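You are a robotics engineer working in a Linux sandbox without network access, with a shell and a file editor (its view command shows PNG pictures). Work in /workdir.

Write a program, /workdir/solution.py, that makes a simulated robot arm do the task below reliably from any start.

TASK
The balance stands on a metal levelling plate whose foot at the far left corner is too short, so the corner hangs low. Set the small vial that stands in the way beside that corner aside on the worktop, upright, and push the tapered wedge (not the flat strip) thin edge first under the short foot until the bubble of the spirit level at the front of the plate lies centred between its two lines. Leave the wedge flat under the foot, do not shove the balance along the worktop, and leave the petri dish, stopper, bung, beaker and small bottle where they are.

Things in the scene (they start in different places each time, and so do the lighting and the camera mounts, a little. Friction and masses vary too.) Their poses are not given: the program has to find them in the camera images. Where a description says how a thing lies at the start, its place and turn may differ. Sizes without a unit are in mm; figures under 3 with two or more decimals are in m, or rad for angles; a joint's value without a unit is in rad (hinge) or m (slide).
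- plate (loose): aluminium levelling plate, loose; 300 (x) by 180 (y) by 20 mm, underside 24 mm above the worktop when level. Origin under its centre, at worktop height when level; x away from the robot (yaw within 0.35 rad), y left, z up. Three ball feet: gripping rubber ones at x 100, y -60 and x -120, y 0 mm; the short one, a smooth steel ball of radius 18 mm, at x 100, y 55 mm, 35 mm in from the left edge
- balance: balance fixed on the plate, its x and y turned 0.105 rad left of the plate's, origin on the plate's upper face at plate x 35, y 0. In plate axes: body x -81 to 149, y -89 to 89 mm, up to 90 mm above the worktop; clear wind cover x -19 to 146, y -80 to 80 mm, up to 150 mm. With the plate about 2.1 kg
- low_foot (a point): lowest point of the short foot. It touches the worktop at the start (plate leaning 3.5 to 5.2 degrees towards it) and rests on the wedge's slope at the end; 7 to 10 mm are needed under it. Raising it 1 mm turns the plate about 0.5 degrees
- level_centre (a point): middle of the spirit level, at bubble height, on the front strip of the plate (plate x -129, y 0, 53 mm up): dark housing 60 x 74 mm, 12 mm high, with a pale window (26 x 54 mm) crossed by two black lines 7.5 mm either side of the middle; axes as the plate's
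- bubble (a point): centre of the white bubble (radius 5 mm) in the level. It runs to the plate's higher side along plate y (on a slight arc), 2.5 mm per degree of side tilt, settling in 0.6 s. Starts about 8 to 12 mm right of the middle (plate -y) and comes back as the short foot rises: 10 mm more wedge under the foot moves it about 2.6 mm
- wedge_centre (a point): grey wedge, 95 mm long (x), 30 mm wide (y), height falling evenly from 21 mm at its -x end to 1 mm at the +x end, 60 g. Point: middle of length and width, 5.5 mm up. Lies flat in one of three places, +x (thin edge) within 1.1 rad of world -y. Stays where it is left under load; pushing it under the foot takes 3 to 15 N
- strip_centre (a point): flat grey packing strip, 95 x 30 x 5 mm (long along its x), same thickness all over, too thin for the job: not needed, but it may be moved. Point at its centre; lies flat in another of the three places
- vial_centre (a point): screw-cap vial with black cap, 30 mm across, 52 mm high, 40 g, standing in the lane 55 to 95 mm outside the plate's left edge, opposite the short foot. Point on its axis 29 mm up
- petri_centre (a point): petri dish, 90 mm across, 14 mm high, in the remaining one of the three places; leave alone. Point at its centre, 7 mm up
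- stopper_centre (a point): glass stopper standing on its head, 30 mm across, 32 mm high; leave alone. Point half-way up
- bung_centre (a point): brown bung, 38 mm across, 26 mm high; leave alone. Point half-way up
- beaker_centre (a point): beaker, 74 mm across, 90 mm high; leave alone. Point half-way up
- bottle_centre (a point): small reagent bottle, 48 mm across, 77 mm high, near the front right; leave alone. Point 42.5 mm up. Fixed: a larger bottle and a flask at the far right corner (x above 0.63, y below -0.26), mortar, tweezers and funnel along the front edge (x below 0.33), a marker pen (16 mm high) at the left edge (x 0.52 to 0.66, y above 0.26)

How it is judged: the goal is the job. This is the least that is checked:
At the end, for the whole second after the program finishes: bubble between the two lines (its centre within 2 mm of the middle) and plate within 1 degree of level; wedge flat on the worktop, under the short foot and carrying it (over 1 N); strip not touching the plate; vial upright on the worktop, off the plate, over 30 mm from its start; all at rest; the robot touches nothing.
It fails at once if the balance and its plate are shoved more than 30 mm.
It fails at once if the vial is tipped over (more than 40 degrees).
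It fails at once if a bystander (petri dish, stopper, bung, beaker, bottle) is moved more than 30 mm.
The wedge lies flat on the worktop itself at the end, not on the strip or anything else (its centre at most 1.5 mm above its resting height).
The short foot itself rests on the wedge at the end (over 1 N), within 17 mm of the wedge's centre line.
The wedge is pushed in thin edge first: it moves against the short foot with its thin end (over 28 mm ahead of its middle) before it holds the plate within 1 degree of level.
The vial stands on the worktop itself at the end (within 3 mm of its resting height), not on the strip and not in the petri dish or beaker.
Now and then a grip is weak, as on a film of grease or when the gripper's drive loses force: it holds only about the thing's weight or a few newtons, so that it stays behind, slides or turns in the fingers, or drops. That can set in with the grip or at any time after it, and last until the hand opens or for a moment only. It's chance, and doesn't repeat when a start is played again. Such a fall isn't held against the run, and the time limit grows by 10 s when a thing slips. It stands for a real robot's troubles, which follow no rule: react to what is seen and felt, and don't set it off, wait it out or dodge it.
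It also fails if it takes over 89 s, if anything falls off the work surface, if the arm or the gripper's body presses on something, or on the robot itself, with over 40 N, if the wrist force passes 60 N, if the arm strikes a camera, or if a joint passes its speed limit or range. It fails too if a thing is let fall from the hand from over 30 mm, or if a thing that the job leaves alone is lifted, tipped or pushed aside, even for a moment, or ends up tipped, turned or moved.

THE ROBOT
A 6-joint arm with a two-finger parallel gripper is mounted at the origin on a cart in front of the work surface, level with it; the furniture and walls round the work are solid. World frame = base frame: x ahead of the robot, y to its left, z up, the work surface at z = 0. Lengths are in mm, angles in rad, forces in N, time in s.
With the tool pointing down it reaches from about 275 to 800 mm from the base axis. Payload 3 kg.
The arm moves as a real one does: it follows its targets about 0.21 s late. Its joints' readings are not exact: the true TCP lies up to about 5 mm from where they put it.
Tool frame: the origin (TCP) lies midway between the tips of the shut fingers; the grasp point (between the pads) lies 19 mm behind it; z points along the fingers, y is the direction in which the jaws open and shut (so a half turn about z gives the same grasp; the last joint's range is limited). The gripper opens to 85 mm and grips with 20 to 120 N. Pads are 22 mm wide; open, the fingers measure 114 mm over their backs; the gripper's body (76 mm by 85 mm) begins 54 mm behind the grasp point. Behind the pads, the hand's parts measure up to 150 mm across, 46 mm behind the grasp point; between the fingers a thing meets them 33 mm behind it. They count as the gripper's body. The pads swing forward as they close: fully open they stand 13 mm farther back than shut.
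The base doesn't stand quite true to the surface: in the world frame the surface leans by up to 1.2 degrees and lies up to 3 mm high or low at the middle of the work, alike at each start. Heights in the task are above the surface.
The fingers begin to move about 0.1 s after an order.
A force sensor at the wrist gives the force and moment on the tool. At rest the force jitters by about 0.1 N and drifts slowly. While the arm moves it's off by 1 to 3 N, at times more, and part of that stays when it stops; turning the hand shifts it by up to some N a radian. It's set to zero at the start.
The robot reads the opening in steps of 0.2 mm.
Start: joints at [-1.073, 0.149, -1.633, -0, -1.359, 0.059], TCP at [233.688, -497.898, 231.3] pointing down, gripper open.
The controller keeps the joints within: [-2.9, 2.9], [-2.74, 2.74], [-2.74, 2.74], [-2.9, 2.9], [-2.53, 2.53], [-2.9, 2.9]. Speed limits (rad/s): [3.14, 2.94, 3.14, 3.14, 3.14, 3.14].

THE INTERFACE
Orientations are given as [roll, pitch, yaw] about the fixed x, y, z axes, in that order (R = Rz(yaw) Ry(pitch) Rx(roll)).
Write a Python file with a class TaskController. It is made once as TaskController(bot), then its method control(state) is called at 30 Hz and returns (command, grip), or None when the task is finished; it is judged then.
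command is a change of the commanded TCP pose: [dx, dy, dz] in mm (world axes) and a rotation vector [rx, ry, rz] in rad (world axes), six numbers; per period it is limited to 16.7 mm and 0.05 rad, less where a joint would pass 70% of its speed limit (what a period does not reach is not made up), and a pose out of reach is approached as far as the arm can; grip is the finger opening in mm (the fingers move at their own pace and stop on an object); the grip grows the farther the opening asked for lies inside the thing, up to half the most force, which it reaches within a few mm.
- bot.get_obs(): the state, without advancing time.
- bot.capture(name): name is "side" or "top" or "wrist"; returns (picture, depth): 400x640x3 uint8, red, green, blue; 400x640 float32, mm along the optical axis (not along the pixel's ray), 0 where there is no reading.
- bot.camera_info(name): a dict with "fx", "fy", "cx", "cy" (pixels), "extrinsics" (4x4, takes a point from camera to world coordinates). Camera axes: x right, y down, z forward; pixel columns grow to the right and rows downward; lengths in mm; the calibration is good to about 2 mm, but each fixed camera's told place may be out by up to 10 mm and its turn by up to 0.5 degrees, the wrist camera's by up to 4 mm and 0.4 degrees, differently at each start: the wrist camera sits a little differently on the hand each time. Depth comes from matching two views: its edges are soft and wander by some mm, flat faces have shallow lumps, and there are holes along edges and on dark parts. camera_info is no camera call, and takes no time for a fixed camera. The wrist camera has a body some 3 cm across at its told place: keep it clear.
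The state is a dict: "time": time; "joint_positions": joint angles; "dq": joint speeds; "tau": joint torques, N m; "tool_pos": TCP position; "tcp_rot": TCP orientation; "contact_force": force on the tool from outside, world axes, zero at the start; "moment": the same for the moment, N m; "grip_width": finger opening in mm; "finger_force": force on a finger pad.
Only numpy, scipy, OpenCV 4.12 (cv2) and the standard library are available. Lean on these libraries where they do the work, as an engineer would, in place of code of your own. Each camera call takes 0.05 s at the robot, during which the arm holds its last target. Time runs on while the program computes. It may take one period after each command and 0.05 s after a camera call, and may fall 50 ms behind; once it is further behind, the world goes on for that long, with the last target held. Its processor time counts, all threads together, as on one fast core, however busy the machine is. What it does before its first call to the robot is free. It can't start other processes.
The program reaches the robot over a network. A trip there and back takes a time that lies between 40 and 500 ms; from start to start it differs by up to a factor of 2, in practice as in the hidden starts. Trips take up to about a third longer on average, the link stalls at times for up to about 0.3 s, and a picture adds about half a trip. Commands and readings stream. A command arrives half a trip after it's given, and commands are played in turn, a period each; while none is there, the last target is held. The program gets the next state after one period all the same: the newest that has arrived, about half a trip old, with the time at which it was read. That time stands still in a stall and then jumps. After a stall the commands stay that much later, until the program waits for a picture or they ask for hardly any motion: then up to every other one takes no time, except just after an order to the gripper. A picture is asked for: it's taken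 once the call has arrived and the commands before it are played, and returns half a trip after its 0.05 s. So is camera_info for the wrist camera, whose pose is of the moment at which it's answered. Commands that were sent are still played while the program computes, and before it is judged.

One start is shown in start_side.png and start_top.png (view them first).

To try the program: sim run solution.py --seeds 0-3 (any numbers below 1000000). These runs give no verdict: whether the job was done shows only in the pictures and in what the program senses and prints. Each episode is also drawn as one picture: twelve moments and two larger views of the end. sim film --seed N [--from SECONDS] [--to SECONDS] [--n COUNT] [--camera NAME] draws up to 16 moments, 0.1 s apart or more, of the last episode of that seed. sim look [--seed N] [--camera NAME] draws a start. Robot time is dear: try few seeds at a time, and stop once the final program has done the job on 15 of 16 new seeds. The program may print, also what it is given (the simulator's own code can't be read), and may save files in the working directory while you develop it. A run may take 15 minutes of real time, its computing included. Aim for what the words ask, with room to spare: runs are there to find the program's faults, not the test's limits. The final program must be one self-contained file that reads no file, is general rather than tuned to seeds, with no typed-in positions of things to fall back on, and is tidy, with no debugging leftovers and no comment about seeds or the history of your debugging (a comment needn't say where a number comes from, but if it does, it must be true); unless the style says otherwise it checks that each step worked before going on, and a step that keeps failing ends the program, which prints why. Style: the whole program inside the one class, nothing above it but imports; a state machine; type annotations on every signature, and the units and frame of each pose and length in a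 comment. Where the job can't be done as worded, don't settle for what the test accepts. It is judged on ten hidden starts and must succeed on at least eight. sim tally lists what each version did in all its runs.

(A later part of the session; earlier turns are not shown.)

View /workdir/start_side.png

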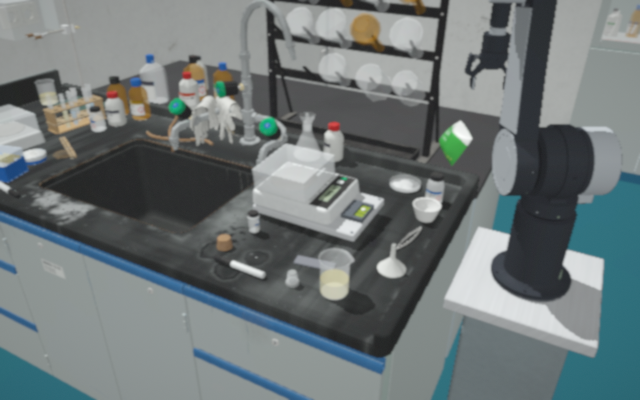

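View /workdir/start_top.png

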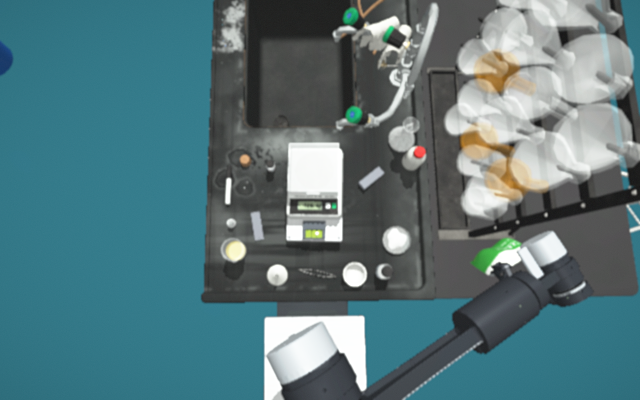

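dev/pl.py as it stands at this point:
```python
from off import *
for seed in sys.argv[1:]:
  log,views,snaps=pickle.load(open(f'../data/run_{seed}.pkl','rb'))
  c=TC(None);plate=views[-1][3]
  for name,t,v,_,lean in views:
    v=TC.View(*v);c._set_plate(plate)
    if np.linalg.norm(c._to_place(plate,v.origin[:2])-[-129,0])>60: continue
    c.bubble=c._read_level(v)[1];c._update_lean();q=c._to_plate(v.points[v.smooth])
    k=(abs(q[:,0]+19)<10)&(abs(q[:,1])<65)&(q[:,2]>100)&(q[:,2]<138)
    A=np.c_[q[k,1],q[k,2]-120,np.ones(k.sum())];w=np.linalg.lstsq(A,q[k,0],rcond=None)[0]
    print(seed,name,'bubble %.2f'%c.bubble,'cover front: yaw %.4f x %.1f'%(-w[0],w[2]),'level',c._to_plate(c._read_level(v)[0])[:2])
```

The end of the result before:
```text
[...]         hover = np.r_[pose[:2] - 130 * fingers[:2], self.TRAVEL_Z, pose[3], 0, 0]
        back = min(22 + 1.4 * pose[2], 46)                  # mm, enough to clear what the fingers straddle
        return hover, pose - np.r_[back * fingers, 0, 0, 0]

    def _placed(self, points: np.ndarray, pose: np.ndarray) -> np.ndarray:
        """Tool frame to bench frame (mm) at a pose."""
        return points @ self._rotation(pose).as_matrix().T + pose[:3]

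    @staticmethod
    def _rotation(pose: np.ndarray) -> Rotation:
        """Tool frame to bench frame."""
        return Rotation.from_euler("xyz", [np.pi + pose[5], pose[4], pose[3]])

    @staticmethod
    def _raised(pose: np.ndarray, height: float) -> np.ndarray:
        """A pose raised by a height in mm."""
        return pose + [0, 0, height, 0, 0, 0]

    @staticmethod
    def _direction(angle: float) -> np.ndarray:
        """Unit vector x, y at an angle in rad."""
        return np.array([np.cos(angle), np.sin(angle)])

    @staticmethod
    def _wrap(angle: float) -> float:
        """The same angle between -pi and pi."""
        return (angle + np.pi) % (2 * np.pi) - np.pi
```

```bash
cd /workdir && sed -n 260,366p solution.py; cat dev/tr.py; cat dev/off.py; ls data/run_*; cat data/f_105.txt
```

```bash
cd /workdir && sed -n 850,965p solution.py; cd dev; python3 pl.py 6 9 60 7 17 28 56 52 39 2>&1 | tail -40
```

```text
        around = [self._from_plate(np.array([x, y, 0.0]))[:2] for x, y in ((20, -150), (20, 150), (-130, 0))]
        for spot in self.wedge_hints[:2] + around:
            yaw = self._lane_yaw() if self._to_place(self.plate, spot)[1] > 0 else self.plate[2]
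            view = yield from self._look(np.clip(spot + 20 * self._direction(yaw), *self.VIEW_RANGE), yaw)
            self._map_wrist_view(view)
            place = self._locate_wedge(view)
            if place is not None:
                self.wedge, self.wedge_hints = place, [place[:2]]
                self._clear_map(np.all(np.abs(self._to_place(place, self.cells)) < self.WEDGE_HALF + 9, axis=-1))
                return "push_wedge" if self._wedge_aims_at_foot() else "carry_wedge"
        raise self.Setback("no wedge is to be seen lying flat on the worktop")

    def _carry_wedge(self) -> Steps:
        """Lays the wedge in the lane, thin edge towards the foot, if one grasp suits both ends of the trip."""
        trip = self._plan_trip()
        if trip is None:
            return "shift_wedge"
        grasp, (pick, lift, entry, put), end = trip
        route = self._plan_route(lift, entry, self._loaded_hand(grasp))
        yield from self._grip("wedge", pick, self.OPEN)
        self.wedge_hints.insert(0, end[:2])
        if lift is not pick:
            yield from self._slide([pick, lift], self.wedge)
        yield from self._move([route[0]], self.BRISK)
        self._use_bench(self.lane_bench)
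        yield from self._move(route, self.BRISK)
        yield from self._move([self._raised(entry, 7)], 100.0)
        yield from self._set_down(entry)
        if entry is not put:
            put = self._raised(put, self.pose[2] - entry[2] - 1.0)
            yield from self._slide([self._raised(entry, put[2] - entry[2]), put], end)
            yield from self._set_down(put)
        yield from self._withdraw()
        return "find_wedge"

    def _shift_wedge(self) -> Steps:
        """Slides and turns the wedge into the open so as to grasp it anew, if it can be gripped at all."""
        shift = self._plan_shift()
        if shift is None:
            return "rake_wedge"
        poses, end = shift
        yield from self._grip("wedge", poses[0], self.OPEN)
        self.wedge_hints.insert(0, end[:2])
        yield from self._slide(poses, self.wedge)
        yield from self._set_down(poses[-1])
        yield from self._withdraw()
        return "find_wedge"

    def _rake_wedge(self) -> Steps:
        """Presses the shut fingertips on the wedge and drags it out from under or beside the plate."""
        press, drag = self._plan_rake()
        self.opening = 0.0
        yield from self._approach(self._raised(press, 2))
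        resting_force = self.state["contact_force"][2]
        if not (yield from self._lower(max(press[2] - 5.0, 0.0), 1.5)):
            raise self.Setback("the fingertips did not meet the wedge")
        self.wedge_hints = [self.wedge[:2] + drag]
        self.pose = self._raised(self.pose, -0.5)
        length, covered, speed = np.linalg.norm(drag), 0.0, 0.0     # mm, mm, mm/s
        for _ in range(int(7.0 * self.RATE)):
            force = self.state["contact_force"][2] - resting_force
            if covered >= length or force > 42:
                break
            speed = np.clip(speed + (0.4 if force > 2 else -1.0), 0, 15)
            covered += speed / self.RATE
            rise = np.clip(0.005 * (force - self.RAKE_FORCE), -0.03, 0.1)
            self.pose = self.pose + np.r_[drag / length * speed / self.RATE, rise, 0, 0, 0]
            yield
        yield from self._withdraw()
        return "find_wedge"

    def _push_wedge(self) -> Steps:
        """Pushes on the wedge's thick end with the fingertips, as far as the bubble asks."""
        if self.pushed_to is None:
            self.lane_bench = self.bench
            meet = self._push_pose(self.wedge)
            # The foot ends on the slope this far from the thick end.
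            ball_rise = self.FOOT_RADIUS * (np.hypot(1, self.WEDGE_SLOPE) - 1)
            seat = self.WEDGE_HALF[0] + (self.WEDGE_MID_HEIGHT + ball_rise - self.foot_gap) / self.WEDGE_SLOPE
            distance = np.linalg.norm(self._foot() - self._thick_end(self.wedge))
            travel = distance - seat + self.PLATE_GIVE
            free_run = max(0.0, distance - 2 * self.WEDGE_HALF[0] - 5)
        else:
            self._use_bench(self.lane_bench)
            meet, travel, free_run = self.pushed_to, self._travel_to_level(), 0.0
        self.opening = self.PUSH_OPENING
        yield from self._approach(self._pushed(meet, -7), vertical=True)
        try:
            yield from self._move([self._pushed(meet, min(free_run, travel))], 40.0)
            yield from self._move([self._pushed(meet, travel)], 18.0)
            yield from self._settle(1.2)
        finally:
            self.pushed_to = self._pushed(meet, self._advance_from(meet))
        yield from self._move([self._pushed(self.pushed_to, -5)], self.SLOW)
        yield from self._withdraw()
        return "check_level"

    def _pull_wedge(self) -> Steps:
        """Draws a wedge that went in too far well back by its thick end, so that it can be pushed anew.

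        Friction in the arm's joints swallows a pull of only a few mm."""
        self._use_bench(self.lane_bench)
        hold = self._pushed(self.pushed_to, 14) + [0, 0, -1.5, 0, 0.15, 0]
        yield from self._grip("wedge", hold, self.OPEN)
        try:
            yield from self._move([self._raised(self._pushed(hold, self._travel_to_level() - 12), 1.5)], 25.0)
            yield from self._settle()
from off import *
log,views,snaps=pickle.load(open(f'../data/run_{sys.argv[1]}.pkl','rb'))
a,b,k=float(sys.argv[2]),float(sys.argv[3]),int(sys.argv[4])
for l in [l for l in log if a<=l[0]<=b][::k]: print('%.2f'%l[0],l[1][:6],l[2][:3],(l[3]-l[2])[:3],l[4],round(l[5],1),round(l[6]))
import sys,glob,pickle,time,numpy as np,cv2
sys.path.insert(0,'/workdir')
from solution import TaskController as TC
np.set_printoptions(precision=2,suppress=True,linewidth=200)
class Bot:
    def __init__(s,d): s.d=d
    def capture(s,n): return s.d[n][0]
    def camera_info(s,n): return s.d[n][1]
def surveyed(seed):
    d=pickle.load(open(f'/workdir/data/t/{seed}.pkl','rb'));c=TC(Bot(d));c.state=d['st'];c._restart_from_reading()
    for _ in c._survey():pass
    return c
if __name__=='__main__':
  for seed in sorted(int(f.split('/')[-1][:-4]) for f in glob.glob('/workdir/data/t/*.pkl')):
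    t=time.process_time();c=surveyed(seed);t1=time.process_time()
    m=c._match_wedge(c.top_points,2500)[:1]
    print(seed,c.plate,c.mount[1],m,[c._to_place(c.plate,p[:2]) for p in m],round(t1-t,2))
    if not m: continue
    c._map_top_view(c.top_points);c.wedge=m[0];c.seen[:]=True
    c._clear_map((np.linalg.norm(c.cells-c._from_plate(np.array([100,165,0]))[:2],axis=-1)<45)|np.all(np.abs(c._to_place(m[0],c.cells))<c.WEDGE_HALF+9,axis=-1))
    t=time.process_time();trip=c._plan_trip();t1=time.process_time()
    if trip:
        g,ps,end=trip;r=c._plan_route(ps[1],ps[2],c._loaded_hand(g))
        print('    trip',np.array(g),'slide',np.linalg.norm(ps[0]-ps[1]).round(),np.linalg.norm(ps[2]-ps[3]).round(),c._to_place(c.plate,end[:2]),'zmax',r[:,2].max().round(),len(r),round(t1-t,2),round(time.process_time()-t1,2))
    else:
        try: g,ps,end=c._plan_drag();print("    drag",np.array(g),end-c.wedge,c._approach_clearance(ps[0],c.OPEN,0),end=' ')
        except TC.Setback as e: print('    FAIL',e,end=' ')
        print(round(t1-t,2),round(time.process_time()-t1,2))
data/run_10.pkl
data/run_15.pkl
data/run_17.pkl
data/run_19.pkl
data/run_26.pkl
data/run_28.pkl
data/run_3.pkl
data/run_39.pkl
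data/run_4.pkl
data/run_52.pkl
data/run_56.pkl
data/run_6.pkl
data/run_60.pkl
data/run_7.pkl
data/run_9.pkl
seed 105: ran (50.81 s, 1.33 s of it while the program computed)
  peaks (forces smoothed over 0.04 s; joint_speed as a share of its limit): {'wrist_N': 22.67, 'joint_speed': 0.42}
  printed:
    done at 49.5 s: the bubble is -0.13 mm off the middle
seed 105 drawn, picture: /workdir/pics/film_66_105.png
1 run
```

```text
        return np.vstack([self.hands[30.0], wedge])

    # ------------------------------------------------------------------ planning

    def _plan_vial(self) -> tuple[np.ndarray, np.ndarray]:
        """Poses to take and to leave the vial. It travels across the jaws if it can: the pads then steady it."""
        room = self._distance_from(~self.bare)
        options = []
        for bearing, distance in itertools.product(np.arange(-1.8, 1.81, 0.15), range(30, 211, 15)):
            way = self._direction(self._lane_yaw() + bearing)
            line = self.vial + np.linspace(0, distance, 12)[:, None] * way
            across_jaws = abs(bearing) - np.pi / 2
            turn = np.clip(across_jaws, -0.6, 0.6)
            margin = min(room[self._cell(line)].min() - self.VIAL_RADIUS, self._off_lane(line[-1]) - 72,
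                         room[self._cell(line[-1])] - self.VIAL_RADIUS - 6, self.AMPLE)
            from_wedge = min((np.linalg.norm(line[-1] - hint) for hint in self.wedge_hints), default=np.inf)
            cost = distance / 60 + 10 * abs(across_jaws - turn) + max(0, 115 - from_wedge) / 8
            cost += 3 * (bearing > 0)                       # the wedge will come by on the robot's side
            yaw = self._lane_yaw() + np.sign(bearing) * turn
            options.append((margin - cost, margin, cost, yaw, line))
        best, best_score = None, -np.inf
        for bound, margin, cost, yaw, line in sorted(options, key=itemgetter(0), reverse=True):
            if bound <= best_score:
                break
            tips = line - 6 * self._direction(yaw)          # the leaning pads then lie across the vial's axis
            poses = [np.array([*tip, 17.0, yaw, self.LEAN_AWAY, 0.0]) for tip in tips]
            if margin < 1 or not (self._reachable(poses[0]) and self._reachable(poses[-1])):
                continue
            margin = min(margin, *(self._approach_clearance(poses[i], self.OPEN_WIDE, 3) for i in (0, -1)),
                         *(self._clearance(self._placed(self.hands[30.0], pose)) for pose in poses[2:-1:2]))
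            if margin >= 1 and margin - cost > best_score:
                best, best_score = (poses[0], poses[-1]), margin - cost
        if best is None:
            raise self.Setback("there is no free spot for the vial")
        return best

    def _list_grasps(self) -> list[Grasp]:
        """The grasps in which the pads cover enough of the wedge's sides, best first."""
        pad = np.array(list(itertools.product(np.arange(-10.5, 11), [0], np.arange(-0.5, -30, -1))))
        grasps = []
        for along, yaw, tilt in itertools.product((-36, -28, -19, -8, 4, 12), (np.pi, 0.0), np.arange(-3, 4) * 0.15):
            height = 3.0 + self._pad_reach(abs(tilt))
            x, _, z = self._placed(pad, np.array([along, 0, height, yaw, tilt, 0])).T
            covered = (np.abs(x) < self.WEDGE_HALF[0]) & (z < self.WEDGE_MID_HEIGHT - self.WEDGE_SLOPE * x)
            if covered.sum() >= 80:                         # mm^2
                lever = abs(x[covered].mean() - self.WEDGE_MASS_X)
                cost = 4 * abs(tilt) + lever / 8 + 100 / covered.sum() + (yaw == 0)
                grasps.append(self.Grasp(cost, along, height, yaw, tilt))
        return sorted(grasps)

    def _grasp_pose(self, grasp: Grasp, place: np.ndarray) -> np.ndarray:
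        """The pose that holds a wedge lying at a place."""
        tip = place[:2] + grasp.along * self._direction(place[2])
        return np.array([*tip, grasp.height, self._unwound(tip, place[2] + grasp.yaw), grasp.tilt, 0.0])

    def _plan_lift(self, pose: np.ndarray, load: np.ndarray) -> tuple[np.ndarray, float]:
        """Where to slide from a pose, away from the plate, so as to be free upwards; and the clearance there."""
        outward, best, best_room = self._outward(pose), pose, -np.inf
        for distance in range(0, 111, 10):
            spot = pose if distance == 0 else pose + np.r_[distance * outward, 0, 0, 0, 0]
            points = self._placed(load, spot)
            things = self._gap_to_things(points)
            if distance > 0 and (things < 5 or not self._reachable(spot)):
                break
            room = min(self._clearance(points + [0, 0, lift]) for lift in (28, 60, 100))
            if room > best_room + 1:
                best, best_room = spot, room
            if room > 30:
                break
        return best, best_room

    def _plan_lane(self, grasp: Grasp) -> Optional[tuple[np.ndarray, np.ndarray, np.ndarray, float]]:
        """For a grasp: the poses to come down and to let go in the lane, the wedge's place, the clearance."""
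        load, best, best_score = self._loaded_hand(grasp), None, -np.inf
        for short_of_foot in range(18, 130, 8):             # mm from the thin edge to the foot
            middle = self._foot() + (short_of_foot + self.WEDGE_HALF[0]) * self._direction(self._lane_yaw())
            place = np.r_[middle, self._lane_yaw() - np.pi]
            put = self._grasp_pose(grasp, place)
            pusher = self._placed(self.hands[self.PUSH_OPENING], self._pushed(self._push_pose(place), -7))
            room = min(self._approach_clearance(put, self.OPEN, 5),
                       self._gap_to_things(np.vstack([pusher, self._wedge_points(place)])))
            if room >= 5 and self._reachable(put):
                entry, lift_room = self._plan_lift(put, load)
                room = min(room, lift_room, self.AMPLE)
                score = room - (0 if entry is put else 2)   # better without sliding it in
                if score > best_score:
                    best, best_score = (entry, put, place, room), score
                if score >= self.AMPLE:
                    break
        return best

    def _plan_trip(self) -> Optional[tuple[Grasp, tuple[np.ndarray, ...], np.ndarray]]:
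        """A grasp that takes the wedge straight to the lane, its poses (take, lift, come down, let go) and the
        wedge's new place."""
        best, best_score = None, -np.inf
        for grasp in self.grasps:
            if self.AMPLE - grasp.cost <= best_score:
                break
            pick = self._grasp_pose(grasp, self.wedge)
            needed = max(6.0, best_score + grasp.cost)
            room = self._approach_clearance(pick, self.OPEN, needed)
            lane = self._plan_lane(grasp) if room >= needed and self._reachable(pick) else None
            if lane is not None:
                lift, lift_room = self._plan_lift(pick, self._loaded_hand(grasp))
                room = min(room, lift_room, lane[-1], self.AMPLE)
                if room >= needed:
                    best, best_score = (grasp, (pick, lift, lane[0], lane[1]), lane[2]), room - grasp.cost
        return best

    def _plan_shift(self) -> Optional[tuple[list[np.ndarray], np.ndarray]]:
        """Poses that slide and turn the gripped wedge to where an upright grasp can take it to the lane, and
        the wedge's new place."""
        holds = [grasp for grasp in self.grasps if self._can_grasp(grasp, self.wedge, 5.0)]
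        if not holds:
            return None
        upright = [grasp for grasp in self.grasps
6 measure_plate bubble -10.01 cover front: yaw 0.0030 x -10.3 level [-129.02   -0.08]
6 check_level bubble 2.47 cover front: yaw -0.0127 x -10.7 level [-129.01   -0.3 ]
6 check_level bubble -0.66 cover front: yaw -0.0105 x -10.8 level [-129.02   -0.7 ]
9 measure_plate bubble -9.28 cover front: yaw 0.0024 x -10.4 level [-129.02   -0.09]
9 check_level bubble 1.31 cover front: yaw -0.0226 x -10.7 level [-129.34   -0.32]
9 check_level bubble 1.38 cover front: yaw -0.0235 x -10.7 level [-129.24   -0.3 ]
9 check_level bubble 1.42 cover front: yaw -0.0225 x -10.7 level [-129.21   -0.32]
60 measure_plate bubble -9.70 cover front: yaw 0.0023 x -10.5 level [-129.09   -0.48]
60 check_level bubble -0.62 cover front: yaw -0.0135 x -10.9 level [-129.56   -1.13]
7 measure_plate bubble -8.44 cover front: yaw 0.0003 x -10.9 level [-129.      0.28]
7 check_level bubble -0.71 cover front: yaw -0.0312 x -11.4 level [-129.24   -0.13]
7 check_level bubble -0.07 cover front: yaw -0.0314 x -11.3 level [-129.26   -0.13]
17 measure_plate bubble -8.05 cover front: yaw 0.0013 x -10.7 level [-129.     -1.15]
17 check_level bubble 0.35 cover front: yaw -0.0128 x -10.7 level [-128.87   -1.28]
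28 measure_plate bubble -7.78 cover front: yaw 0.0030 x -10.3 level [-129.     -0.71]
28 check_level bubble -0.60 cover front: yaw -0.0221 x -10.5 level [-129.14   -0.9 ]
56 measure_plate bubble -8.98 cover front: yaw 0.0012 x -10.3 level [-129.04   -0.5 ]
56 check_level bubble -0.62 cover front: yaw -0.0178 x -10.5 level [-129.25   -0.91]
56 check_level bubble -0.29 cover front: yaw -0.0174 x -10.5 level [-129.22   -0.89]
52 measure_plate bubble -8.97 cover front: yaw 0.0016 x -10.5 level [-128.95   -0.68]
52 check_level bubble -1.43 cover front: yaw -0.0302 x -11.3 level [-129.24   -0.92]
52 check_level bubble -0.08 cover front: yaw -0.0280 x -11.2 level [-129.21   -0.91]
39 measure_plate bubble -8.96 cover front: yaw 0.0026 x -10.5 level [-129.     -0.09]
39 check_level bubble -0.15 cover front: yaw -0.0172 x -11.1 level [-129.29   -0.7 ]
```

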